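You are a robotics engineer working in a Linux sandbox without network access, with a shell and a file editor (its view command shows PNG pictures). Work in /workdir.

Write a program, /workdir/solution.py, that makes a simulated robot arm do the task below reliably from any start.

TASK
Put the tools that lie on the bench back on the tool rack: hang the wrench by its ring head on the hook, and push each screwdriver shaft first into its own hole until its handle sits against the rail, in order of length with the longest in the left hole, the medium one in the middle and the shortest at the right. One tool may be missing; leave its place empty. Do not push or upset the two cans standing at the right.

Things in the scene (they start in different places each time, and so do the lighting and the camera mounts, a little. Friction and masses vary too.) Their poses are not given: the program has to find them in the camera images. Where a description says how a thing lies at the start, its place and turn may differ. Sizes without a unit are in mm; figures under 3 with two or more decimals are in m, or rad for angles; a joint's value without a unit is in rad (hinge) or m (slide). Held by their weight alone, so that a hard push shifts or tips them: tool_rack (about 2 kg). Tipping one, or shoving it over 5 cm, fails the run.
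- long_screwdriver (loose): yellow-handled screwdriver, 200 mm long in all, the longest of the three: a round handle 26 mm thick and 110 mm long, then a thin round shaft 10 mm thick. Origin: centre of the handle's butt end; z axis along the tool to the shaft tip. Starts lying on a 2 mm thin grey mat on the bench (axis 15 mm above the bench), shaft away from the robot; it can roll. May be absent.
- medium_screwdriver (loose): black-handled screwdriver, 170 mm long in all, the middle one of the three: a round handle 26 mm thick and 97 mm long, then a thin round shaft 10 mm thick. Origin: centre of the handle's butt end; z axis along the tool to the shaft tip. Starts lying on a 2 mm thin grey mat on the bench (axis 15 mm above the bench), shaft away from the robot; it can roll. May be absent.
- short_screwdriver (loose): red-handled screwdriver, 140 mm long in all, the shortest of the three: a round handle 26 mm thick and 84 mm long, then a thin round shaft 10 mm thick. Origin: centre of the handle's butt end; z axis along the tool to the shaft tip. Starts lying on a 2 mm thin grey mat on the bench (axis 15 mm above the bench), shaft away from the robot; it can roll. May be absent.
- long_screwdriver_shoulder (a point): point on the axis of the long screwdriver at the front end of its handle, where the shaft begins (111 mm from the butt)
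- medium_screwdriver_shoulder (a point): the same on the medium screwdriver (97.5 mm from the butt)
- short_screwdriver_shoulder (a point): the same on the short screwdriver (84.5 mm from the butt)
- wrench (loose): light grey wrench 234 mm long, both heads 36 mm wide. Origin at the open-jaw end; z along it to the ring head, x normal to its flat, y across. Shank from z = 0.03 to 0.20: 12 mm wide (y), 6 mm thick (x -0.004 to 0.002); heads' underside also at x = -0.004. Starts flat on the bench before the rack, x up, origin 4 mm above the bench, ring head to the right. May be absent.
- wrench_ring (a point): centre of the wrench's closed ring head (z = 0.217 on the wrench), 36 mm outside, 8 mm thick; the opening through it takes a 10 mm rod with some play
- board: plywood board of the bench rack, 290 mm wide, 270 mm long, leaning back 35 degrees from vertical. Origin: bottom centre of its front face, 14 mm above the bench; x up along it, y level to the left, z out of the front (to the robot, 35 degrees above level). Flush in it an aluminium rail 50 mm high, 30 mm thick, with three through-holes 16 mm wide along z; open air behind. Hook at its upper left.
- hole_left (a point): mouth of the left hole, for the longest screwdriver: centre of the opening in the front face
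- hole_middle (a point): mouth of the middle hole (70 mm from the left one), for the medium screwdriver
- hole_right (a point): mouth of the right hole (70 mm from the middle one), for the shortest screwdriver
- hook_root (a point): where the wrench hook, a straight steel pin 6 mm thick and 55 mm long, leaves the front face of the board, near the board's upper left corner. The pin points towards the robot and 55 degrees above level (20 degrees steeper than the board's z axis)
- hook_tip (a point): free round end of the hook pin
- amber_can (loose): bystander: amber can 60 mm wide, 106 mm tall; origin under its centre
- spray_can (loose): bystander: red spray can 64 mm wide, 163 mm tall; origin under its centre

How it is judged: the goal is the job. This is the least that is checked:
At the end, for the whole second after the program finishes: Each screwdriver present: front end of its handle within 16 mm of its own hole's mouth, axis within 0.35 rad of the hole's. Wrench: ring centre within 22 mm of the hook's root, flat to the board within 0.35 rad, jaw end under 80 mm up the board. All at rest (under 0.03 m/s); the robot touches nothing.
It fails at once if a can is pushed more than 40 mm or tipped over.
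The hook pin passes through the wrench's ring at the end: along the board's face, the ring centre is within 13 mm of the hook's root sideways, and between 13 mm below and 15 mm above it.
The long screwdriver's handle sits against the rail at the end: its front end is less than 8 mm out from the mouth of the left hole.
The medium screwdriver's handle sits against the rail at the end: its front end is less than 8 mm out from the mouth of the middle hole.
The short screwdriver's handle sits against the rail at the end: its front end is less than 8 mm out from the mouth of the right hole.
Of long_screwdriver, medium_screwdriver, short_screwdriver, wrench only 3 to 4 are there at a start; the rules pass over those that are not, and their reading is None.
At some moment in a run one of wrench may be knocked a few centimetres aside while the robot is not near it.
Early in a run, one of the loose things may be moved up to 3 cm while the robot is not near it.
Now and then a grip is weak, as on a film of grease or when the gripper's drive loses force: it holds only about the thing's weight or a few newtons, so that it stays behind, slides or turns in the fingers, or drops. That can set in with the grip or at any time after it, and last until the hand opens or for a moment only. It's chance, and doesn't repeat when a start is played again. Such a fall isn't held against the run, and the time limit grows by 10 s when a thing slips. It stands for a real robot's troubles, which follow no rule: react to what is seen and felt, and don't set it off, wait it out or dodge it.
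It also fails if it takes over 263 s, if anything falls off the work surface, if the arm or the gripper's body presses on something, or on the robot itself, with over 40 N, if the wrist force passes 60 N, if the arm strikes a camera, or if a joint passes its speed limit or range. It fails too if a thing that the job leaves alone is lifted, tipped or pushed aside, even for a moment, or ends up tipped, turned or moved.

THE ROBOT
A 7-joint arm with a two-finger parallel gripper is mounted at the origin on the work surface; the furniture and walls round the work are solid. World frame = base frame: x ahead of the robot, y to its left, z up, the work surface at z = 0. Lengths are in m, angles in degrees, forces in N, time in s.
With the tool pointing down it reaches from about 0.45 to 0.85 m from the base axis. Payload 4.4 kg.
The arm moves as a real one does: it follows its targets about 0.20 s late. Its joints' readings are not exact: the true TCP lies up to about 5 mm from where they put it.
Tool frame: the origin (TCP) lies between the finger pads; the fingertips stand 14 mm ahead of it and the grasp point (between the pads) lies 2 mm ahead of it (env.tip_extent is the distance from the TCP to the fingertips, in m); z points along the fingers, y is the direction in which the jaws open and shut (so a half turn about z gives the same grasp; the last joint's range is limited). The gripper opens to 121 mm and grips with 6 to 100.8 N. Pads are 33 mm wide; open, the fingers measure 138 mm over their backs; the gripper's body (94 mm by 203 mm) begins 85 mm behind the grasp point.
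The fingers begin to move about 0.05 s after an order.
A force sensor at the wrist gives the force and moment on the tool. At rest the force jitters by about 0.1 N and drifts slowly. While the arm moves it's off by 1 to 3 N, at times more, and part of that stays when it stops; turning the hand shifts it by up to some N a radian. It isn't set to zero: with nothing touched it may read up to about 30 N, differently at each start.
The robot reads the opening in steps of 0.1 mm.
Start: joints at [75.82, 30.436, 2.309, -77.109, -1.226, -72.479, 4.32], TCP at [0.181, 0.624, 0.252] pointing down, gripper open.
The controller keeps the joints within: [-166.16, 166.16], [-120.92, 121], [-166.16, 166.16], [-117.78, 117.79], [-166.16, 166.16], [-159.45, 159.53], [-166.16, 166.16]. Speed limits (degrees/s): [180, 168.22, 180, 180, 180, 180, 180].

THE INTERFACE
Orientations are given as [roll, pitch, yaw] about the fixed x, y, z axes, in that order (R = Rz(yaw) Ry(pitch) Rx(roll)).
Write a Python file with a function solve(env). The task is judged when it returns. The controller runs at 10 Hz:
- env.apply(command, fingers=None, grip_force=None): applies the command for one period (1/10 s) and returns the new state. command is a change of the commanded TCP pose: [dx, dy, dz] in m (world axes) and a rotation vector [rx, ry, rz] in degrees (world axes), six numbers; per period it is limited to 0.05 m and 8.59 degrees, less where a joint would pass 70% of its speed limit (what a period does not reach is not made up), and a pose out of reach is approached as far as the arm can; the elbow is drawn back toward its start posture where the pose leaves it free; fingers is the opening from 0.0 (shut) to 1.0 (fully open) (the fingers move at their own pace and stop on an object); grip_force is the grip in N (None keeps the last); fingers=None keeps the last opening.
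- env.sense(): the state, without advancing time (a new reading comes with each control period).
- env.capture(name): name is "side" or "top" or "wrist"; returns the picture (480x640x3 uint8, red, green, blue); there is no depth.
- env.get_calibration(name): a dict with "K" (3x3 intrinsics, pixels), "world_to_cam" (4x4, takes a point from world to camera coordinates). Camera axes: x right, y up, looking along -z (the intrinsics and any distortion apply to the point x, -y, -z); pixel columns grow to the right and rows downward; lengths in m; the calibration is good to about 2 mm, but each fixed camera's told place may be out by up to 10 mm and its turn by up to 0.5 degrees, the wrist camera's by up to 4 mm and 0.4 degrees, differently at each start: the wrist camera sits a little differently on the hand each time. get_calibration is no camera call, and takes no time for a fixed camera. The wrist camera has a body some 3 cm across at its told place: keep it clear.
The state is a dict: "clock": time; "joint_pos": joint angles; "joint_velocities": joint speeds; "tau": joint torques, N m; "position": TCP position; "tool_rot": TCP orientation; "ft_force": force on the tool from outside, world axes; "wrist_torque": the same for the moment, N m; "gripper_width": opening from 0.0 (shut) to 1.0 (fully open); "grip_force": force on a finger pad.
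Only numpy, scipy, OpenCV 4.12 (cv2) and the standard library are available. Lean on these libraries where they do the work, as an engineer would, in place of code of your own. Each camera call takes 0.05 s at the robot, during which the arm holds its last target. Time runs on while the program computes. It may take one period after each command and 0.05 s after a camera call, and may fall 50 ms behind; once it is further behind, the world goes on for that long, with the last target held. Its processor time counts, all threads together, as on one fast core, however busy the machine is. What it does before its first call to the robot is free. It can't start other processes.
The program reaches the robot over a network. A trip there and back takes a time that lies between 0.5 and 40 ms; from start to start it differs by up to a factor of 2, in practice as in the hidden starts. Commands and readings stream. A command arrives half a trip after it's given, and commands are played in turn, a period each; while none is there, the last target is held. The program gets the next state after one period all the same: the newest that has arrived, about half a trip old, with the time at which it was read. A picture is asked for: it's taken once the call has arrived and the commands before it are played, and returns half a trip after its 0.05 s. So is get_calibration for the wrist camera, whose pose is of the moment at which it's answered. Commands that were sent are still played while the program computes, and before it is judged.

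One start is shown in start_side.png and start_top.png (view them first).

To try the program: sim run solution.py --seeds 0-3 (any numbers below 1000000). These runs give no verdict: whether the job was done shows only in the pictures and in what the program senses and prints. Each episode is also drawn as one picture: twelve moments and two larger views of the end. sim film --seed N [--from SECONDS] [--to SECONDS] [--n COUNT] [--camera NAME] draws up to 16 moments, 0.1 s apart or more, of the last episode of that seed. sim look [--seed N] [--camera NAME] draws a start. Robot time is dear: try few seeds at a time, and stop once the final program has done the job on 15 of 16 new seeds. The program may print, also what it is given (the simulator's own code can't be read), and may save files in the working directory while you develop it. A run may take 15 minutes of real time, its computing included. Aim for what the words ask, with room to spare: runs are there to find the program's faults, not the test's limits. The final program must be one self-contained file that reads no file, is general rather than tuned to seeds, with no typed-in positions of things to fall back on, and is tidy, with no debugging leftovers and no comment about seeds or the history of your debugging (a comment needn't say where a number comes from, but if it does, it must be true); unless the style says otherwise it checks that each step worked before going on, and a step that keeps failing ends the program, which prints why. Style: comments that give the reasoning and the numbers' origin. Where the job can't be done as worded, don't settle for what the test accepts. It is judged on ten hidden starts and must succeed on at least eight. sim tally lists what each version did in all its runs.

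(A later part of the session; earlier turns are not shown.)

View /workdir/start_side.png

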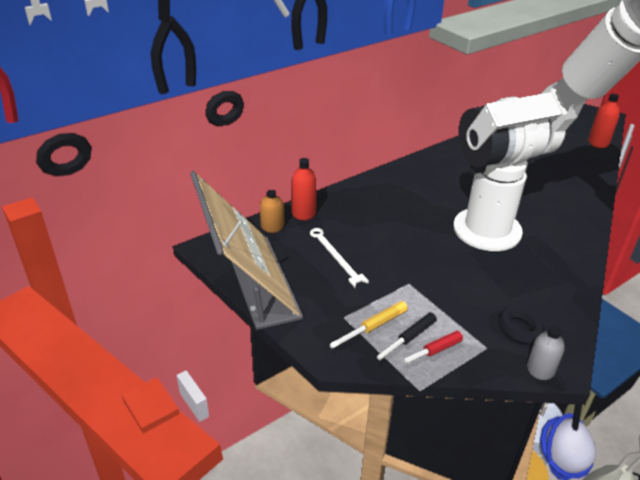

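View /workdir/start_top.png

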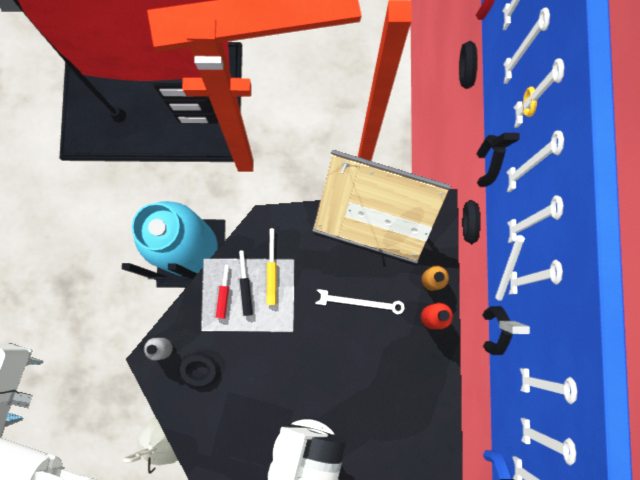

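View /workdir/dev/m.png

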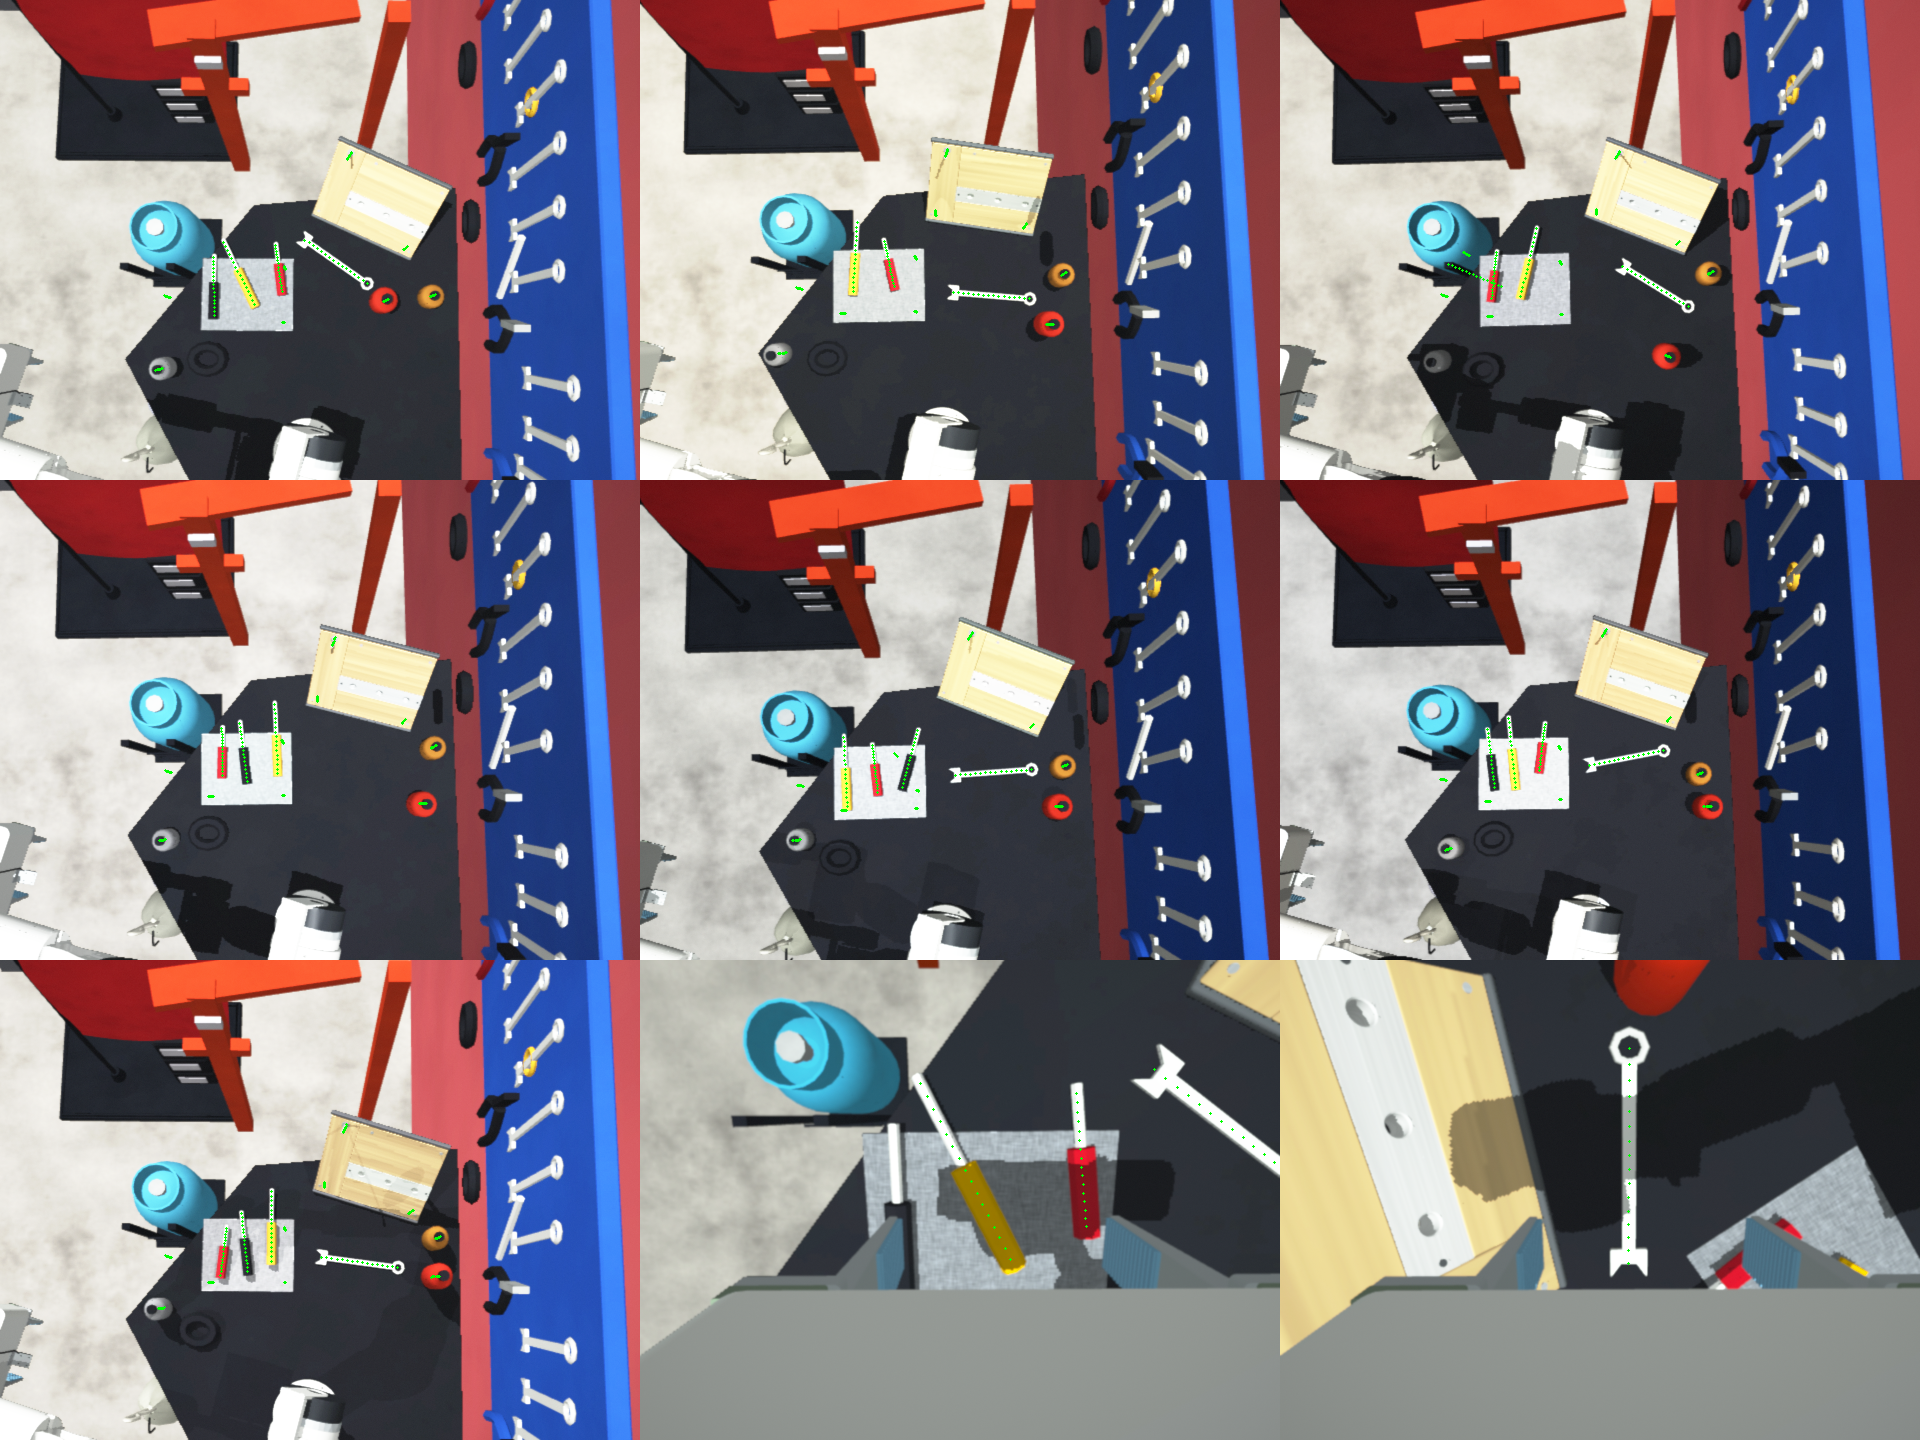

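```bash
cd /workdir; cat > dev/ed.py <<'E'
class Ed:
    def __enter__(s): s.t=open('/workdir/solution.py').read();return s
    def r(s,a,b):
        assert s.t.count(a)==1,(s.t.count(a),a);s.t=s.t.replace(a,b)
    def between(s,a,b,new):
        assert s.t.count(a)==1,(s.t.count(a),a);i=s.t.index(a);j=s.t.index(b,i);s.t=s.t[:i]+new+s.t[j:]
    def __exit__(s,e,*a):
        if e is None: open('/workdir/solution.py','w').write(s.t)
E
PYTHONPATH=dev python3 - <<'E'
from ed import *
with Ed() as e:
    e.between("        # From above a can is a disc","        self.gather_obstacles()\n\n    def gather","        self.cans = find_cans(view, on_bench)\n")
    e.r("def spine(tool, pose):",'''def find_cans(view, allowed):
    """(x, y, height) of each can in the top picture.

    A can shows as a disc of some 12 pixels' radius that is brighter than the bench in nearly
    all directions; the corners of the mat and of the board are so in only half of them.
    """
    brightness = -view.layer("black")
    level = np.percentile(brightness[view.layer("dark") > 0.5], 60)
    near_bright = cv2.blur((brightness > level + 0.15).astype(np.float32), (19, 19)) > 0.4
    pixels = np.argwhere(near_bright[::2, ::2])[:, ::-1] * 2
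    pixels = pixels[allowed(view.on_level(pixels, 0.07) * (1, 1, 0))]
    spokes = np.array([turn("z", angle)[:2, 0] for angle in range(0, 360, 20)])

    def circle(image, radius):
        return sample(image, pixels[:, None] + radius * spokes)

    rim = (np.maximum(circle(brightness, 8), circle(brightness, 11))
           - np.minimum(circle(brightness, 14), circle(brightness, 17)))
    likeness = np.percentile(rim, 22, axis=1)
    redness = circle(view.layer("red"), 10).mean(axis=1)
    cans = []
    while likeness.max(initial=0) > 0.2:
        near = np.linalg.norm(pixels - pixels[likeness.argmax()], axis=1) < 18
        core = near & (likeness > 0.7 * likeness.max())
        height = 0.163 if redness[core].max() > 0.5 else 0.125  # covers the amber and the grey one
        cans.append((*view.on_level(pixels[core].mean(axis=0), 0.55 * height)[:2], height))
        likeness[near] = 0
    return cans


def spine(tool, pose):''')
    e.r("cv2.MORPH_OPEN, disc(6)","cv2.MORPH_OPEN, disc(9)")
    e.r("        total = total + weight * (np.sum(contrast * seen, 2) / np.maximum(seen.sum(2), 2)).min(1)\n",
        "        enough = np.maximum(seen.sum(axis=2), 0.7 * seen.shape[2])  # a glimpse proves little\n        total = total + weight * (np.sum(contrast * seen, axis=2) / enough).min(axis=1)\n")
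    e.r("score < 0.33:","score < 0.36:")
E
python3 dev/t1.py | grep -v "^[wlsm].* 0\.[0-9]*$" | head -50
cat > dev/hooks.py <<'E'

# ---------------- development hooks ----------------
import pickle as _pk, time as _tm, traceback as _tb, zlib as _z
np.set_printoptions(precision=4,suppress=True,linewidth=170)
_R=dict(states=[],pics=[],log=[]);_ctx=[]
def _log(*a):
    _R['log'].append(f"{_R['states'][-1]['clock'] if _R['states'] else 0:6.1f} "+' '.join(str(x) for x in a))
_print=print
def print(*a): _log('>>>',*a);_print(f"[{_R['states'][-1]['clock'] if _R['states'] else 0:.0f}]",*a)
def _wrap(cls,name,after=None):
    f=getattr(cls,name)
    def g(self,*a,**k):
        n=len(_R['states']);_ctx.append(name)
        if not after: _log(name,*[x.name for x in a if hasattr(x,'name')])
        try: r=f(self,*a,**k)
        finally: _ctx.pop()
        if after: after(self,a,r,n)
        return r
    setattr(cls,name,g)
for _n in 'calibrate pick hang insert push_home lay_down recover reassess_hold'.split(): _wrap(Job,_n)
_wrap(Arm,'step',lambda s,a,r,n:_R['states'].append(dict(s.state,target=s.target,ctx='/'.join(_ctx))))
_wrap(Arm,'look',lambda s,a,r,n:_R['pics'].append(dict(name=(a or ['wrist'])[0],im=cv2.merge(r.rgb).astype('u1'),K=r.intrinsics,cam=r.camera.copy(),q=r.joints,mask=r.unhidden>0,t=s.state['clock'],ctx='/'.join(_ctx),hand=s.pose,opening=s.opening,held=_J[0].held and _J[0].held.name,grasp=_J[0].grasp,rack=_J[0].scene.rack,side=_J[0].sideways)))
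def _feel(s,a,r,n):
    F=np.array([x['ft_force'] for x in _R['states'][n-1:]]);F=F-F[0];i=np.linalg.norm(F,axis=1).argmax()
    _log('   feel',a[1:],r,'left mm',(1e3*difference(s.pose,a[0])[:3]).round(1),'peakF',F[i].round(1),'end',F[-1].round(1),'fold',round(fold(s.pose),3))
_wrap(Arm,'feel',_feel)
_wrap(Job,'measure_hold',lambda s,a,r,n:_log('   hold',r[0]*(1e3,1,1e3),round(float(r[1]),2),'w',round(s.arm.opening,4),round(s.arm.state['grip_force']),'pic',len(_R['pics'])-1,s.arm.state['joint_pos'].round()))
_wrap(Job,'calibrate',lambda s,a,r,n:_log('   cal',s.scene.rack,s.arm.joint_offsets.round(2),s.arm.mount[:3,3]))
_wrap(Job,'inspect_rack',lambda s,a,r,n:_log('inspect',s.scene.rack,{t.name:round(float(o),4) for t,o in s.scene.racked.items()},_C[-4:],'pic',len(_R['pics'])-1))
_wrap(Job,'look_closely',lambda s,a,r,n:_log('   close',_C[-1],'pic',len(_R['pics'])-1))
_wrap(Scene,'survey',lambda s,a,r,n:_log('survey',{t.name[:4]:coordinates(p)[[0,1,3,4]].round(3) for t,p in s.lying.items()},np.round(s.cans,3).tolist(),round(s.wall_y,3)))
_wrap(Scene,'plan_grasp',lambda s,a,r,n:_log('   grasp',r[0][:3,3],'tilt',coordinates(a[1]@r[0])[4:].round(),r[1:],'room',round(s.room(a[1]@r[0],r[1]),3),np.array(s.plan_placing(a[0],r[0]))))
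_J=[];_wrap(Job,'__init__',lambda s,a,r,n:(_J.insert(0,s),_R.update(mount=s.arm.mount)))
_C=[];_climb=climb
def climb(*a):
    r=_climb(*a);_C.append(f"{r[0]} {r[1]:.2f}");return r
_solve=solve
def solve(env):
    tag=str(_z.crc32(np.asarray(env.get_calibration('top')['world_to_cam']).tobytes())%10000)
    try: _solve(env)
    except Exception: print(_tb.format_exc())
    finally:
        _print('log',tag);open(f'/workdir/dev/r{tag}.txt','w').write('\n'.join(_R['log'])+'\n');_pk.dump(_R,open(f'/workdir/dev/r{tag}.pkl','wb'))
E
cat > dev/run.sh <<'E'
cd /workdir; cat solution.py dev/hooks.py $2 > dev/logged.py; sim run dev/logged.py --seeds $1 | tee dev/out.txt
E
bash dev/run.sh 0; cat dev/r[0-9]*.txt
```

```text
   climb (array([  0.4966,  -0.0738, 234.856 ]), np.float32(0.98035043))
   climb (array([ 0.4659,  0.1832, 27.216 ]), np.float32(0.8490763))
   climb (array([0.4781, 0.0784, 8.456 ]), np.float32(0.90688056))
   climb (array([0.4312, 0.2486, 1.4   ]), np.float32(0.8227298))
pics/look_1.png 0.59 [  0.5653  -0.1413 -24.8871] -0.39557717627925476 [ 0.3918 -0.1921  0.163   0.4015 -0.3136  0.125   0.2207  0.3695  0.125   0.4656  0.0595  0.125 ] ['wrench', 'long screwdriver', 'short screwdriver', 'medium screwdriver']
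   climb (array([  0.4071,  -0.1141, 265.36  ]), np.float32(0.97937256))
   climb (array([  0.5089,   0.247 , 357.616 ]), np.float32(0.81666034))
   climb (array([ 0.4908,  0.1563, 12.76  ]), np.float32(0.84114784))
   climb (array([ 0.2626,  0.3913, 86.784 ]), np.float32(0.3002734))
pics/look_2.png 0.49 [ 0.5906 -0.0832 -8.6132] -0.3796137049646459 [ 0.3313 -0.2555  0.163   0.4561 -0.2921  0.125   0.2577  0.4281  0.125 ] ['wrench', 'long screwdriver', 'short screwdriver']
   climb (array([  0.4313,  -0.1776, 238.36  ]), np.float32(0.981941))
   climb (array([  0.4949,   0.1576, 347.288 ]), np.float32(0.90299463))
   climb (array([  0.46  ,   0.2488, 355.36  ]), np.float32(0.8081847))
   climb (array([  0.46 ,   0.299, 247.024]), np.float32(0.40076882))
pics/look_3.png 0.57 [  0.5701  -0.1232 -21.4549] -0.3934382811808344 [ 0.252  -0.1954  0.163   0.4612 -0.3084  0.125   0.2381  0.3806  0.125   0.4782  0.2549  0.125   0.5194  0.3306  0.125   0.5505  0.3129  0.125 ] ['wrench', 'long screwdriver', 'short screwdriver', 'medium screwdriver']
   climb (array([ 0.514 ,  0.0765, 11.984 ]), np.float32(0.24467205))
   climb (array([0.5036, 0.0852, 3.056 ]), np.float32(0.91207737))
   climb (array([0.4704, 0.2279, 1.36  ]), np.float32(0.7751001))
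   climb (array([0.4685, 0.1711, 8.24  ]), np.float32(0.8428063))
pics/look_4.png 0.47 [  0.562   -0.1323 -14.4995] -0.3924884445214472 [ 0.3313 -0.2877  0.163   0.4741 -0.3228  0.125   0.2411  0.3631  0.125 ] ['long screwdriver', 'short screwdriver', 'medium screwdriver']
   climb (array([  0.4157,  -0.1197, 274.144 ]), np.float32(0.98087174))
   climb (array([0.417 , 0.2705, 4.    ]), np.float32(0.7498099))
   climb (array([0.4251, 0.1929, 7.24  ]), np.float32(0.69790053))
   climb (array([  0.4508,   0.1007, 345.528 ]), np.float32(0.89906734))
pics/look_5.png 0.56 [  0.5672  -0.105  -21.8954] -0.38992654416320865 [ 0.3257 -0.2783  0.163   0.427  -0.2963  0.125   0.2411  0.3793  0.125   0.4898  0.3459  0.125   0.3965  0.0754  0.125   0.4628  0.3873  0.125 ] ['wrench', 'long screwdriver', 'short screwdriver', 'medium screwdriver']
   climb (array([  0.4544,  -0.1016, 280.784 ]), np.float32(0.9804233))
   climb (array([0.4673, 0.2013, 6.72  ]), np.float32(0.8404982))
   climb (array([  0.4816,   0.1223, 353.568 ]), np.float32(0.8932775))
   climb (array([0.4514, 0.2561, 7.64  ]), np.float32(0.82771707))
pics/look_6.png 0.57 [  0.5772  -0.0978 -19.059 ] -0.3858663450484042 [ 0.4086 -0.2838  0.125   0.3243 -0.3047  0.163   0.2207  0.3494  0.125   0.341   0.2572  0.125   0.4988  0.3338  0.125 ] ['wrench', 'long screwdriver', 'short screwdriver', 'medium screwdriver']
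   climb (array([  0.3895,  -0.1364, 262.216 ]), np.float32(0.98106813))
   climb (array([0.4844, 0.0979, 0.52  ]), np.float32(0.91297966))
   climb (array([  0.4175,   0.2227, 353.856 ]), np.float32(0.6816343))
   climb (array([0.441 , 0.1678, 6.88  ]), np.float32(0.85075617))
start_top.png 0.54 [  0.5413  -0.1507 -17.3428] -0.39709269265707237 [ 0.3512 -0.3242  0.163   0.4474 -0.3197  0.125   0.2709  0.381   0.125   0.341   0.1763  0.125   0.4705  0.1168  0.125   0.4643  0.1956  0.125 ] ['wrench', 'long screwdriver', 'short screwdriver', 'medium screwdriver']
   climb (array([ 0.4973, -0.0699, 56.144 ]), np.float32(0.39310053))
   climb (array([ 0.4587,  0.1787, 27.144 ]), np.float32(0.83156806))
   climb (array([0.4711, 0.0748, 8.36  ]), np.float32(0.8928171))
   climb (array([  0.5574,   0.0284, 237.8   ]), np.float32(0.22885133))
   climb (array([  0.4919,  -0.0747, 235.856 ]), np.float32(0.968238))
   climb (array([  0.288 ,   0.1859, 324.048 ]), np.float32(0.061681148))
   climb (array([ 0.407 , -0.1676, 35.872 ]), np.float32(0.17373273))
   climb (array([ 0.441 , -0.1839, 72.568 ]), np.float32(0.2237427))
seed 0: ran (17.24 s, 0.67 s of it while the program computed)
  peaks (forces smoothed over 0.04 s; joint_speed as a share of its limit): {'wrist_N': 1.92, 'joint_speed': 0.58}
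  printed:
    [16] Stopped with the job unfinished: there is no room for the hand above the bench
    log 9737
seed 0 drawn, picture: /workdir/pics/film_3_0.png
1 run
   0.0 survey {'wren': array([   0.564,    0.022, -125.144,    0.   ]), 'long': array([ 0.377,  0.137, 27.216,  0.   ]), 'shor': array([0.409, 0.068, 7.928, 0.   ]), 'medi': array([0.346, 0.247, 1.184, 0.   ])} [[0.392, -0.191, 0.163], [0.402, -0.314, 0.125], [0.221, 0.369, 0.125], [0.464, 0.06, 0.125]] -0.396
   0.0 calibrate
  15.9 >>> Stopped with the job unfinished: there is no room for the hand above the bench
```

```bash
cd /workdir; PYTHONPATH=dev python3 - <<'E'
from ed import *
with Ed() as e:
    e.r("""    rim = (np.maximum(circle(brightness, 8), circle(brightness, 11))
           - np.minimum(circle(brightness, 14), circle(brightness, 17)))
""","""    rim = np.maximum(circle(brightness, 7), circle(brightness, 10)) - circle(brightness, 17)
    rim *= circle(view.layer("dark") * view.unhidden, 17) * circle(view.unhidden, 9)
""")
    e.r("np.percentile(rim, 22, axis=1)","np.percentile(rim, 25, axis=1)")
    e.r("points = points[sample(view.layer(layer), pixels) >= 0.4 * sample(view.unhidden, pixels)]","points = points[sample(view.layer(layer), pixels) * sample(view.unhidden, pixels) > 0.4]")
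    e.r('''(tool.handle + 0.025, "bright")]''','''(tool.handle + 0.025, "bright"),
                 (tool.handle + 0.040, "bright")]''')
E
python3 dev/t1.py | grep -B1 png
cat > dev/t2.py <<'E'
import sys;sys.path[:0]=['dev','.']
from solution import *
np.set_printoptions(precision=3,suppress=True,linewidth=150)
import time
for rack in [(.5607,-.1428,-24.4),(.59,-.083,-8),(.54,-.15,-17),(.54,-.09,-25)]:
    s=Scene(shift(.075,-.024,-.197));s.rack=np.array(rack);s.wall_y=-.393;s.cans=[(.39,-.19,.163),(.46,-.3,.125)];s.gather_obstacles()
    for v in [(-0.03, 0.05, 0.17, -95, 0, 0), (0.00, 0.00, 0.25, 0, 15, 0),(0.05, 0.05, 0.20, 0, 35, 0), (0.00, 0.01, 0.20, 50, 0, -10),(-0.02, 0.02, 0.15, 0, -22, 20), (-0.03, -0.04, 0.15, 0, -22, -15),(-0.04, 0.0, 0.25, 0, 5, 0)]:
        h=shift(*rack[:2])@turn('z',rack[2])@facing_down(v[:3],*v[3:]);print(round(s.room(h,0),3),round(fold(h),3),end=' | ')
    print()
    for t in TOOLS:
        print(t.name,[np.round(s.plan_placing(t,shift(p,0,t.height-.015)@turn('y',a)),3).tolist() for p in ((.12,) if t is WRENCH else (.018,.04)) for a in (-10,-5,0,10)])
    t0=time.time();print(s.plan_grasp(SHORT,facing_down((.38,.1,.013),0))[1:],time.time()-t0)
E
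python3 dev/t2.py
```

```text
   climb (array([0.4312, 0.2486, 1.4   ]), np.float32(0.8227298))
pics/look_1.png 0.48 [  0.5653  -0.1413 -24.8871] -0.39557717627925476 [ 0.39   -0.1925  0.163   0.4008 -0.3125  0.125   0.2194  0.372   0.125   0.4042  0.3526  0.125 ] ['wrench', 'long screwdriver', 'short screwdriver', 'medium screwdriver']
--
   climb (array([ 0.2626,  0.3913, 86.784 ]), np.float32(0.3002734))
pics/look_2.png 0.39 [ 0.5906 -0.0832 -8.6132] -0.3796137049646459 [ 0.3318 -0.2563  0.163   0.457  -0.2942  0.125   0.256   0.4205  0.125   0.4245  0.3735  0.125 ] ['wrench', 'long screwdriver', 'short screwdriver']
--
   climb (array([  0.5259,   0.2657, 167.784 ]), np.float32(0.23507975))
pics/look_3.png 0.44 [  0.5701  -0.1232 -21.4549] -0.3934382811808344 [ 0.2522 -0.1957  0.163   0.4602 -0.3072  0.125   0.2362  0.3778  0.125 ] ['wrench', 'long screwdriver', 'short screwdriver']
--
   climb (array([0.4685, 0.1711, 8.24  ]), np.float32(0.8428063))
pics/look_4.png 0.38 [  0.562   -0.1323 -14.4995] -0.3924884445214472 [ 0.3311 -0.2859  0.163   0.4756 -0.3214  0.125   0.2411  0.3647  0.125 ] ['long screwdriver', 'short screwdriver', 'medium screwdriver']
--
   climb (array([  0.4508,   0.1007, 345.528 ]), np.float32(0.89906734))
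pics/look_5.png 0.4 [  0.5672  -0.105  -21.8954] -0.38992654416320865 [ 0.3257 -0.2783  0.163   0.428  -0.2953  0.125   0.2421  0.3808  0.125   0.3814  0.3697  0.125 ] ['wrench', 'long screwdriver', 'short screwdriver', 'medium screwdriver']
--
   climb (array([0.4514, 0.2561, 7.64  ]), np.float32(0.82771707))
pics/look_6.png 0.42 [  0.5772  -0.0978 -19.059 ] -0.3858663450484042 [ 0.409  -0.2865  0.125   0.3242 -0.3054  0.163   0.2195  0.3505  0.125 ] ['wrench', 'long screwdriver', 'short screwdriver', 'medium screwdriver']
--
   climb (array([0.441 , 0.1678, 6.88  ]), np.float32(0.85075617))
start_top.png 0.4 [  0.5413  -0.1507 -17.3428] -0.39709269265707237 [ 0.3513 -0.3172  0.163   0.4484 -0.3181  0.125   0.2682  0.3788  0.125   0.4067  0.3501  0.125 ] ['wrench', 'long screwdriver', 'short screwdriver', 'medium screwdriver']
0.034 0.612 | 0.108 0.578 | 0.044 0.486 | 0.081 0.606 | -0.01 0.7 | 0.037 0.713 | 0.118 0.602 | 
wrench [[0.02, 13.0], [0.02, 13.0], [0.02, 16.0], [0.02, 24.0]]
long screwdriver [[-0.008, 15.0], [0.003, 15.0], [0.009, 15.0], [0.02, 15.0], [-0.013, 15.0], [-0.005, 15.0], [0.003, 15.0], [0.01, 15.0]]
short screwdriver [[-0.005, -14.0], [-0.008, -14.0], [-0.004, -14.0], [0.02, -20.0], [-0.008, -20.0], [-0.007, -14.0], [-0.004, -14.0], [0.003, -20.0]]
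medium screwdriver [[-0.004, 0.0], [0.003, 0.0], [0.013, 0.0], [0.02, 0.0], [-0.006, 0.0], [0.005, 0.0], [0.011, 0.0], [0.02, 0.0]]
(0.05, np.False_) 0.03734564781188965
0.034 0.619 | 0.111 0.591 | 0.044 0.488 | 0.081 0.612 | 0.039 0.733 | 0.037 0.723 | 0.13 0.616 | 
wrench [[0.02, 13.0], [0.02, 13.0], [0.02, 16.0], [-1.0, 0.0]]
long screwdriver [[-0.008, 15.0], [0.003, 15.0], [0.019, 20.0], [0.02, 15.0], [-0.006, 15.0], [-0.0, 15.0], [0.004, 20.0], [0.02, 25.0]]
short screwdriver [[-0.001, 0.0], [0.004, 0.0], [0.011, 0.0], [0.02, 0.0], [-0.008, 0.0], [-0.005, 0.0], [0.003, 0.0], [0.018, 0.0]]
medium screwdriver [[-0.004, 0.0], [0.003, 0.0], [0.013, 0.0], [0.02, 0.0], [-0.006, 0.0], [0.005, 0.0], [0.011, 0.0], [0.02, 0.0]]
(0.05, np.True_) 0.03637337684631348
0.034 0.588 | 0.099 0.562 | 0.044 0.458 | 0.081 0.582 | -0.005 0.697 | 0.037 0.69 | 0.106 0.586 | 
wrench [[0.02, 13.0], [0.02, 16.0], [0.02, 20.0], [-1.0, 0.0]]
long screwdriver [[-0.008, 15.0], [0.003, 15.0], [0.009, 15.0], [0.02, 15.0], [-0.006, 15.0], [-0.0, 15.0], [0.003, 15.0], [0.01, 15.0]]
short screwdriver [[-0.004, -14.0], [-0.008, -14.0], [-0.004, -14.0], [0.016, -26.0], [-0.008, -20.0], [-0.008, -14.0], [-0.005, -14.0], [0.003, -20.0]]
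medium screwdriver [[-0.004, 0.0], [0.003, 0.0], [0.013, 0.0], [0.02, 0.0], [-0.006, 0.0], [0.005, 0.0], [0.011, 0.0], [0.02, 0.0]]
(0.05, np.False_) 0.0386960506439209
0.034 0.588 | 0.111 0.554 | 0.044 0.468 | 0.081 0.584 | 0.039 0.661 | 0.037 0.686 | 0.13 0.578 | 
wrench [[0.02, 13.0], [0.02, 13.0], [0.02, 16.0], [-1.0, 0.0]]
long screwdriver [[-0.008, 15.0], [0.003, 15.0], [0.019, 20.0], [0.02, 15.0], [-0.006, 15.0], [-0.0, 15.0], [0.004, 20.0], [0.02, 25.0]]
short screwdriver [[-0.005, 0.0], [0.004, 0.0], [0.011, 0.0], [0.02, 0.0], [-0.008, -8.0], [-0.005, 0.0], [0.003, 0.0], [0.018, 0.0]]
medium screwdriver [[-0.004, 0.0], [0.003, 0.0], [0.013, 0.0], [0.02, 0.0], [-0.006, 0.0], [0.005, 0.0], [0.011, 0.0], [0.02, 0.0]]
(0.05, np.True_) 0.04057669639587402
```

```bash
cd /workdir; PYTHONPATH=dev python3 - <<'E'
from ed import *
with Ed() as e:
    e.between("    A can shows as a disc","    pixels = pixels[allowed",'''    A can shows as a disc of some 12 pixels' radius around a black cap. It is brighter than the
    bench in nearly all directions; a corner of the mat or of the board is so in only half.
    """
    brightness = -view.layer("black")
    caps = cv2.morphologyEx(brightness, cv2.MORPH_BLACKHAT, np.ones((13, 13), np.uint8)) > 0.4
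    caps = cv2.dilate((caps & (view.layer("dark") > 0.5)).astype(np.uint8), disc(2))
    pixels = np.argwhere(caps[::2, ::2])[:, ::-1] * 2
''')
    e.r("np.percentile(rim, 25, axis=1)","np.percentile(rim, 22, axis=1)")
    e.r("(-0.02, 0.02, 0.15, 0, -22, 20)","(-0.02, 0.05, 0.15, 0, -22, 12)")
    e.between("    def plan_placing","    def plan_grasp",'''    def plan_placing(self, tool, grasp):
        """For this grasp: the room at the rack, the roll or flare to use, how far out to let go."""
        if tool is WRENCH:
            # Holding it flat on the board would fold the arm too far and straighten its wrist into
            # a singularity, so the jaw end is left to swing the last few degrees. 11 mm out, the
            # slanting, 8 mm thick ring is just clear of the board.
            options = [(a, 0.011, self.on_hook(0.011, a) @ grasp, self.on_hook(0.068, a) @ grasp)
                       for a in (4, 7, 10, 13, 16, 20, 24)]
            options = [o for o in options if coordinates(o[2])[4] < 41.5 and fold(o[2]) > 0.45]
        else:
            # A round tool may go in at any roll, which takes the hand past the hook or the wall.
            # If there is still no room it is let go 20 mm early, when even the shortest shaft is
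            # through the rail, and pushed the rest of the way.
            rolls = {LONG: (0, 8, 15, 22), MEDIUM: (0, -8), SHORT: (0, -10, -18, -26)}
            options = [(a, out, self.seat(tool, out, a) @ grasp, self.seat(tool, 0.06, a) @ grasp)
                       for a in rolls[tool] for out in (0.0, 0.02)]
        plans = [(min(self.room(last, tool.width + 0.02), AMPLE_ROOM), angle, out)
                 for angle, out, last, first in options if reachable(last) and reachable(first)]
        return max(plans, key=lambda p: p[0] - 1e-4 * abs(p[1]) - 0.35 * p[2], default=(-1.0, 0.0, 0.0))

''')
    e.between("        flare = scene.plan_placing","        def hand(out):","        _, flare, last = scene.plan_placing(WRENCH, self.grasp)\n\n")
    e.r("        # 11 mm out, the 8 mm thick ring is just clear of the board.\n","")
    e.r("arm.feel(hand(0.011), 0.03","arm.feel(hand(last), 0.03")
    e.r("arm.pose, hand(0.011)","arm.pose, hand(last)")
    e.r("        roll = scene.plan_placing(tool, self.grasp)[1]","        _, roll, last = scene.plan_placing(tool, self.grasp)")
    e.r("""        if not arm.feel(hand(0.006, miss), 0.03, 6.0):
""","""        if not arm.feel(hand(max(last, 0.006), miss), 0.03, 6.0) and not last:
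""")
    e.r("""        arm.move(shift(*(0.04 * scene.board[:3, 2])) @ arm.target @ shift(z=-0.04), 0.08)
""","""        arm.move(hand(last + self.grasp[0, 3] + 0.035), 0.08)  # back until the pads are past the butt
        return last
""")
    e.between("    def attempt","    def recover",'''    def attempt(self, tool):
        scene = self.scene
        if tool not in scene.racked:
            if not self.pick(tool):
                self.lay_down()
                return
            if tool is WRENCH:
                self.hang()
            scene.racked[tool] = 0.0 if tool is WRENCH else self.insert()
            del scene.lying[tool]
            scene.gather_obstacles()
        if scene.racked[tool]:
            self.push_home(tool)
        self.inspect_rack()

''')
    e.r("""        arm.fingers(0.0, FIRM_GRIP)
        self.travel(before)
""","""        arm.fingers(0.0, FIRM_GRIP)
        self.travel(before, 0.002)
""")
E
python3 dev/t1.py | grep  png; python3 dev/t2.py | head -6; rm dev/r[0-9]*; bash dev/run.sh 0; cat dev/r[0-9]*.txt
```

```text
pics/look_1.png 0.48 [  0.5653  -0.1413 -24.8871] -0.39557717627925476 [ 0.3905 -0.1923  0.163   0.4015 -0.3136  0.125   0.2194  0.372   0.125 ] ['wrench', 'long screwdriver', 'short screwdriver', 'medium screwdriver']
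pics/look_2.png 0.37 [ 0.5906 -0.0832 -8.6132] -0.3796137049646459 [ 0.457  -0.2942  0.125   0.3312 -0.2553  0.163 ] ['wrench', 'long screwdriver', 'short screwdriver']
pics/look_3.png 0.42 [  0.5701  -0.1232 -21.4549] -0.3934382811808344 [ 0.2527 -0.1949  0.163   0.4608 -0.3091  0.125   0.2353  0.3822  0.125 ] ['wrench', 'long screwdriver', 'short screwdriver']
pics/look_4.png 0.37 [  0.562   -0.1323 -14.4995] -0.3924884445214472 [ 0.3306 -0.2859  0.163   0.4756 -0.3214  0.125   0.2406  0.364   0.125 ] ['long screwdriver', 'short screwdriver', 'medium screwdriver']
pics/look_5.png 0.4 [  0.5672  -0.105  -21.8954] -0.38992654416320865 [ 0.325  -0.2764  0.163   0.4277 -0.2959  0.125   0.2421  0.3808  0.125 ] ['wrench', 'long screwdriver', 'short screwdriver', 'medium screwdriver']
pics/look_6.png 0.43 [  0.5772  -0.0978 -19.059 ] -0.3858663450484042 [ 0.409  -0.2865  0.125   0.3252 -0.3039  0.163   0.2203  0.35    0.125 ] ['wrench', 'long screwdriver', 'short screwdriver', 'medium screwdriver']
start_top.png 0.41 [  0.5413  -0.1507 -17.3428] -0.39709269265707237 [ 0.3505 -0.3213  0.163   0.4474 -0.3197  0.125   0.2667  0.38    0.125 ] ['wrench', 'long screwdriver', 'short screwdriver', 'medium screwdriver']
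0.034 0.612 | 0.108 0.578 | 0.044 0.486 | 0.081 0.606 | -0.01 0.7 | 0.037 0.713 | 0.118 0.602 | 
wrench [[0.02, 13.0, 0.011], [0.02, 13.0, 0.011], [0.02, 16.0, 0.011], [0.02, 24.0, 0.011]]
long screwdriver [[-0.006, 0.0, 0.0], [0.012, 8.0, 0.02], [0.02, 0.0, 0.02], [0.02, 0.0, 0.0], [-0.004, 0.0, 0.0], [-0.004, 0.0, 0.0], [0.003, 15.0, 0.0], [0.02, 0.0, 0.02]]
short screwdriver [[-0.005, -18.0, 0.0], [-0.008, -18.0, 0.0], [0.009, -18.0, 0.02], [0.02, -26.0, 0.0], [-0.008, -18.0, 0.0], [-0.008, -18.0, 0.0], [-0.008, -18.0, 0.0], [0.02, -26.0, 0.02]]
medium screwdriver [[-0.004, 0.0, 0.0], [0.01, 0.0, 0.02], [0.013, 0.0, 0.0], [0.02, 0.0, 0.0], [-0.006, 0.0, 0.0], [0.005, 0.0, 0.0], [0.011, 0.0, 0.0], [0.02, 0.0, 0.0]]
(0.05, np.True_) 0.057434797286987305
seed 0: stopped at 237.49 s: the program stopped with an error, or used up its computing time (237.49 s, 12.25 s of it while the program computed)
  peaks (forces smoothed over 0.04 s; joint_speed as a share of its limit): {'wrist_N': 1.91, 'joint_speed': 0.58}
  printed:
    Traceback (most recent call last):
      File "/workdir/dev/logged.py", line 1195, in solve
        _print('log',tag);open(f'/workdir/dev/r{tag}.txt','w').write('\n'.join(_R['log'])+'\n');_pk.dump(_R,open(f'/workdir/dev/r{tag}.pkl','wb'))
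                                                                                                ~~~~~~~~^^^^^^^^^^^^^^^^^^^^^^^^^^^^^^^^^^^^^^^^^^
    OSError: [Errno 27] File too large
    [32] wrench, attempt 1: the wrist camera does not find it
    [46] wrench, attempt 2: the wrist camera does not find it
    [60] wrench, attempt 3: the wrist camera does not find it
    [72] long screwdriver, attempt 1: the wrist camera does not find it
    [80] long screwdriver, attempt 2: the wrist camera does not find it
    [87] long screwdriver, attempt 3: the wrist camera does not find it
    [95] short screwdriver, attempt 1: the wrist camera does not find it
    [103] short screwdriver, attempt 2: the wrist camera does not find it
    [111] short screwdriver, attempt 3: the wrist camera does not find it
    [118] medium screwdriver, attempt 1: the wrist camera does not find it
    [125] medium screwdriver, attempt 2: the wrist camera does not find it
    [132] medium screwdriver, attempt 3: the wrist camera does not find it
    [141] wrench, attempt 4: the wrist camera does not find it
    [155] wrench, attempt 5: the wrist camera does not find it
    [170] wrench, attempt 6: the wrist camera does not find it
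    [181] long screwdriver, attempt 4: the wrist camera does not find it
    [189] long screwdriver, attempt 5: the wrist camera does not find it
    [196] long screwdriver, attempt 6: the wrist camera does not find it
    [204] short screwdriver, attempt 4: the wrist camera does not find it
    [212] short screwdriver, attempt 5: the wrist camera does not find it
    [220] short screwdriver, attempt 6: the wrist camera does not find it
    [227] medium screwdriver, attempt 4: the wrist camera does not find it
    [234] medium screwdriver, attempt 5: the wrist camera does not find it
    [237] wrench: NOT put away, every attempt failed
    [237] long screwdriver: NOT put away, every attempt failed
    [237] short screwdriver: NOT put away, every attempt failed
    [237] medium screwdriver: NOT put away, out of time
    log 9737
seed 0 drawn, picture: /workdir/pics/film_4_0.png
1 run
   0.0 survey {'wren': array([   0.564,    0.022, -125.144,    0.   ]), 'long': array([ 0.377,  0.137, 27.216,  0.   ]), 'shor': array([0.409, 0.068, 7.928, 0.   ]), 'medi': array([0.346, 0.247, 1.184, 0.   ])} [[0.39, -0.192, 0.163], [0.402, -0.314, 0.125], [0.219, 0.372, 0.125]] -0.396
   0.0 calibrate
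  20.5    cal [  0.5599  -0.1426 -24.5773] [ 0.   -0.58 -0.21 -0.38  0.32  0.37  0.11] [ 0.0768 -0.0253 -0.1958]
  25.4 survey {'wren': array([   0.559,    0.021, -125.144,    0.   ]), 'long': array([ 0.371,  0.136, 27.   ,  0.   ]), 'shor': array([0.403, 0.067, 7.928, 0.   ]), 'medi': array([0.341, 0.245, 1.4  , 0.   ])} [[0.385, -0.194, 0.163], [0.396, -0.315, 0.125], [0.214, 0.371, 0.125]] -0.397
  25.4 pick wrench
  31.8 >>> wrench, attempt 1: the wrist camera does not find it
  31.8 recover
  39.7 survey {'wren': array([   0.559,    0.021, -125.144,    0.   ]), 'long': array([ 0.372,  0.137, 27.   ,  0.   ]), 'shor': array([0.403, 0.067, 7.928, 0.   ]), 'medi': array([0.341, 0.245, 1.4  , 0.   ])} [[0.385, -0.194, 0.163], [0.396, -0.315, 0.125], [0.214, 0.371, 0.125]] -0.397
  39.7 pick wrench
  46.1 >>> wrench, attempt 2: the wrist camera does not find it
  46.1 recover
  54.0 survey {'wren': array([   0.568,   -0.022, -120.784,    0.   ]), 'long': array([ 0.371,  0.136, 27.   ,  0.   ]), 'shor': array([0.403, 0.067, 7.928, 0.   ]), 'medi': array([0.341, 0.245, 1.4  , 0.   ])} [[0.386, -0.191, 0.163], [0.396, -0.315, 0.125], [0.214, 0.371, 0.125]] -0.397
  54.0 pick wrench
  60.3 >>> wrench, attempt 3: the wrist camera does not find it
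  60.3 recover
  68.1 survey {'wren': array([   0.568,   -0.022, -120.784,    0.   ]), 'long': array([ 0.372,  0.137, 27.   ,  0.   ]), 'shor': array([0.403, 0.067, 7.928, 0.   ]), 'medi': array([0.341, 0.245, 1.24 , 0.   ])} [[0.385, -0.191, 0.163], [0.396, -0.315, 0.125], [0.214, 0.371, 0.125]] -0.397
  68.1 pick long screwdriver
  71.7 >>> long screwdriver, attempt 1: the wrist camera does not find it
  71.7 recover
  76.3 survey {'wren': array([   0.568,   -0.022, -120.784,    0.   ]), 'long': array([ 0.372,  0.136, 27.216,  0.   ]), 'shor': array([0.403, 0.067, 7.928, 0.   ]), 'medi': array([0.341, 0.245, 1.24 , 0.   ])} [[0.385, -0.192, 0.163], [0.396, -0.315, 0.125], [0.214, 0.371, 0.125]] -0.397
  76.3 pick long screwdriver
  80.0 >>> long screwdriver, attempt 2: the wrist camera does not find it
  80.0 recover
  83.7 survey {'wren': array([   0.568,   -0.022, -120.784,    0.   ]), 'long': array([ 0.372,  0.136, 27.216,  0.   ]), 'shor': array([0.403, 0.067, 7.928, 0.   ]), 'medi': array([0.341, 0.245, 1.4  , 0.   ])} [[0.386, -0.191, 0.163], [0.396, -0.315, 0.125], [0.214, 0.371, 0.125]] -0.397
  83.7 pick long screwdriver
  87.2 >>> long screwdriver, attempt 3: the wrist camera does not find it
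  87.2 recover
  90.8 survey {'wren': array([   0.568,   -0.022, -120.784,    0.   ]), 'long': array([ 0.372,  0.136, 27.216,  0.   ]), 'shor': array([0.403, 0.067, 7.928, 0.   ]), 'medi': array([0.341, 0.245, 1.24 , 0.   ])} [[0.385, -0.192, 0.163], [0.396, -0.315, 0.125], [0.214, 0.371, 0.125]] -0.397
  90.8 pick short screwdriver
  94.8 >>> short screwdriver, attempt 1: the wrist camera does not find it
  94.8 recover
  98.5 survey {'wren': array([   0.568,   -0.022, -120.784,    0.   ]), 'long': array([ 0.372,  0.136, 27.216,  0.   ]), 'shor': array([0.403, 0.067, 7.928, 0.   ]), 'medi': array([0.341, 0.245, 1.24 , 0.   ])} [[0.385, -0.192, 0.163], [0.396, -0.315, 0.125], [0.214, 0.371, 0.125]] -0.397
  98.5 pick short screwdriver
 102.5 >>> short screwdriver, attempt 2: the wrist camera does not find it
 102.5 recover
 106.5 survey {'wren': array([   0.568,   -0.022, -120.784,    0.   ]), 'long': array([ 0.372,  0.136, 27.216,  0.   ]), 'shor': array([0.403, 0.067, 7.928, 0.   ]), 'medi': array([0.341, 0.245, 1.4  , 0.   ])} [[0.385, -0.192, 0.163], [0.396, -0.315, 0.125], [0.214, 0.371, 0.125]] -0.397
 106.5 pick short screwdriver
 110.6 >>> short screwdriver, attempt 3: the wrist camera does not find it
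 110.6 recover
 114.8 survey {'wren': array([   0.568,   -0.022, -120.784,    0.   ]), 'long': array([ 0.372,  0.136, 27.216,  0.   ]), 'shor': array([0.403, 0.067, 7.928, 0.   ]), 'medi': array([0.341, 0.246, 1.184, 0.   ])} [[0.385, -0.192, 0.163], [0.396, -0.315, 0.125], [0.214, 0.371, 0.125]] -0.397
 114.8 pick medium screwdriver
 118.1 >>> medium screwdriver, attempt 1: the wrist camera does not find it
 118.1 recover
 121.4 survey {'wren': array([   0.568,   -0.022, -120.784,    0.   ]), 'long': array([ 0.372,  0.136, 27.216,  0.   ]), 'shor': array([0.403, 0.067, 7.928, 0.   ]), 'medi': array([0.341, 0.245, 1.4  , 0.   ])} [[0.386, -0.191, 0.163], [0.396, -0.315, 0.125], [0.214, 0.371, 0.125]] -0.397
 121.4 pick medium screwdriver
 124.8 >>> medium screwdriver, attempt 2: the wrist camera does not find it
 124.8 recover
 128.3 survey {'wren': array([   0.568,   -0.022, -120.784,    0.   ]), 'long': array([ 0.372,  0.136, 27.432,  0.   ]), 'shor': array([0.403, 0.067, 7.928, 0.   ]), 'medi': array([0.341, 0.245, 1.24 , 0.   ])} [[0.385, -0.192, 0.163], [0.396, -0.315, 0.125], [0.214, 0.371, 0.125]] -0.397
 128.3 pick medium screwdriver
 131.6 >>> medium screwdriver, attempt 3: the wrist camera does not find it
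 131.6 recover
 135.0 survey {'wren': array([   0.568,   -0.022, -120.784,    0.   ]), 'long': array([ 0.372,  0.136, 27.216,  0.   ]), 'shor': array([0.403, 0.067, 7.928, 0.   ]), 'medi': array([0.341, 0.245, 1.24 , 0.   ])} [[0.385, -0.192, 0.163], [0.396, -0.315, 0.125], [0.214, 0.371, 0.125]] -0.397
 135.0 pick wrench
 141.3 >>> wrench, attempt 4: the wrist camera does not find it
 141.3 recover
 149.1 survey {'wren': array([   0.568,   -0.022, -120.784,    0.   ]), 'long': array([ 0.372,  0.136, 27.216,  0.   ]), 'shor': array([0.403, 0.067, 7.928, 0.   ]), 'medi': array([0.341, 0.246, 1.184, 0.   ])} [[0.386, -0.191, 0.163], [0.396, -0.315, 0.125], [0.214, 0.371, 0.125]] -0.397
 149.1 pick wrench
 155.4 >>> wrench, attempt 5: the wrist camera does not find it
 155.4 recover
 163.2 survey {'wren': array([   0.568,   -0.022, -120.784,    0.   ]), 'long': array([ 0.371,  0.136, 27.   ,  0.   ]), 'shor': array([0.403, 0.067, 7.928, 0.   ]), 'medi': array([0.341, 0.245, 1.4  , 0.   ])} [[0.386, -0.191, 0.163], [0.396, -0.315, 0.125], [0.214, 0.371, 0.125]] -0.397
 163.2 pick wrench
 169.6 >>> wrench, attempt 6: the wrist camera does not find it
 169.6 recover
 177.2 survey {'wren': array([   0.568,   -0.022, -120.784,    0.   ]), 'long': array([ 0.371,  0.136, 27.   ,  0.   ]), 'shor': array([0.403, 0.067, 7.928, 0.   ]), 'medi': array([0.341, 0.245, 1.24 , 0.   ])} [[0.386, -0.191, 0.163], [0.396, -0.315, 0.125], [0.214, 0.371, 0.125]] -0.397
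 177.2 pick long screwdriver
 180.9 >>> long screwdriver, attempt 4: the wrist camera does not find it
 180.9 recover
 185.4 survey {'wren': array([   0.568,   -0.022, -120.784,    0.   ]), 'long': array([ 0.372,  0.136, 27.216,  0.   ]), 'shor': array([0.403, 0.067, 7.928, 0.   ]), 'medi': array([0.341, 0.246, 1.184, 0.   ])} [[0.385, -0.192, 0.163], [0.396, -0.315, 0.125], [0.214, 0.371, 0.125]] -0.397
 185.4 pick long screwdriver
 189.0 >>> long screwdriver, attempt 5: the wrist camera does not find it
 189.0 recover
 192.7 survey {'wren': array([   0.568,   -0.022, -120.784,    0.   ]), 'long': array([ 0.372,  0.136, 27.432,  0.   ]), 'shor': array([0.403, 0.067, 7.928, 0.   ]), 'medi': array([0.341, 0.245, 1.24 , 0.   ])} [[0.386, -0.191, 0.163], [0.396, -0.315, 0.125], [0.214, 0.371, 0.125]] -0.397
 192.7 pick long screwdriver
 196.4 >>> long screwdriver, attempt 6: the wrist camera does not find it
 196.4 recover
 200.0 survey {'wren': array([   0.568,   -0.022, -120.784,    0.   ]), 'long': array([ 0.372,  0.136, 27.216,  0.   ]), 'shor': array([0.403, 0.067, 7.928, 0.   ]), 'medi': array([0.341, 0.245, 1.24 , 0.   ])} [[0.385, -0.192, 0.163], [0.396, -0.315, 0.125], [0.214, 0.371, 0.125]] -0.397
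 200.0 pick short screwdriver
 204.0 >>> short screwdriver, attempt 4: the wrist camera does not find it
 204.0 recover
 207.9 survey {'wren': array([   0.568,   -0.022, -120.784,    0.   ]), 'long': array([ 0.372,  0.136, 27.216,  0.   ]), 'shor': array([0.403, 0.067, 7.928, 0.   ]), 'medi': array([0.341, 0.245, 1.24 , 0.   ])} [[0.385, -0.192, 0.163], [0.396, -0.315, 0.125], [0.214, 0.371, 0.125]] -0.397
 207.9 pick short screwdriver
 211.8 >>> short screwdriver, attempt 5: the wrist camera does not find it
 211.8 recover
 215.7 survey {'wren': array([   0.568,   -0.022, -120.784,    0.   ]), 'long': array([ 0.372,  0.136, 27.216,  0.   ]), 'shor': array([0.403, 0.067, 7.928, 0.   ]), 'medi': array([0.341, 0.245, 1.24 , 0.   ])} [[0.385, -0.192, 0.163], [0.396, -0.315, 0.125], [0.214, 0.371, 0.125]] -0.397
 215.7 pick short screwdriver
 219.7 >>> short screwdriver, attempt 6: the wrist camera does not find it
 219.7 recover
 223.9 survey {'wren': array([   0.568,   -0.022, -120.784,    0.   ]), 'long': array([ 0.372,  0.136, 27.216,  0.   ]), 'shor': array([0.403, 0.067, 7.928, 0.   ]), 'medi': array([0.341, 0.245, 1.4  , 0.   ])} [[0.386, -0.191, 0.163], [0.396, -0.315, 0.125], [0.215, 0.37, 0.125]] -0.397
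 223.9 pick medium screwdriver
 227.3 >>> medium screwdriver, attempt 4: the wrist camera does not find it
 227.3 recover
 230.6 survey {'wren': array([   0.568,   -0.022, -120.784,    0.   ]), 'long': array([ 0.372,  0.136, 27.216,  0.   ]), 'shor': array([0.403, 0.067, 7.928, 0.   ]), 'medi': array([0.341, 0.246, 1.184, 0.   ])} [[0.385, -0.192, 0.163], [0.396, -0.315, 0.125], [0.214, 0.371, 0.125]] -0.397
 230.6 pick medium screwdriver
 234.0 >>> medium screwdriver, attempt 5: the wrist camera does not find it
 234.0 recover
 237.4 survey {'wren': array([   0.568,   -0.022, -120.784,    0.   ]), 'long': array([ 0.372,  0.136, 27.216,  0.   ]), 'shor': array([0.403, 0.067, 7.928, 0.   ]), 'medi': array([0.341, 0.245, 1.4  , 0.   ])} [[0.385, -0.192, 0.163], [0.396, -0.315, 0.125], [0.214, 0.371, 0.125]] -0.397
 237.4 >>> wrench: NOT put away, every attempt failed
 237.4 >>> long screwdriver: NOT put away, every attempt failed
 237.4 >>> short screwdriver: NOT put away, every attempt failed
 237.4 >>> medium screwdriver: NOT put away, out of time
```

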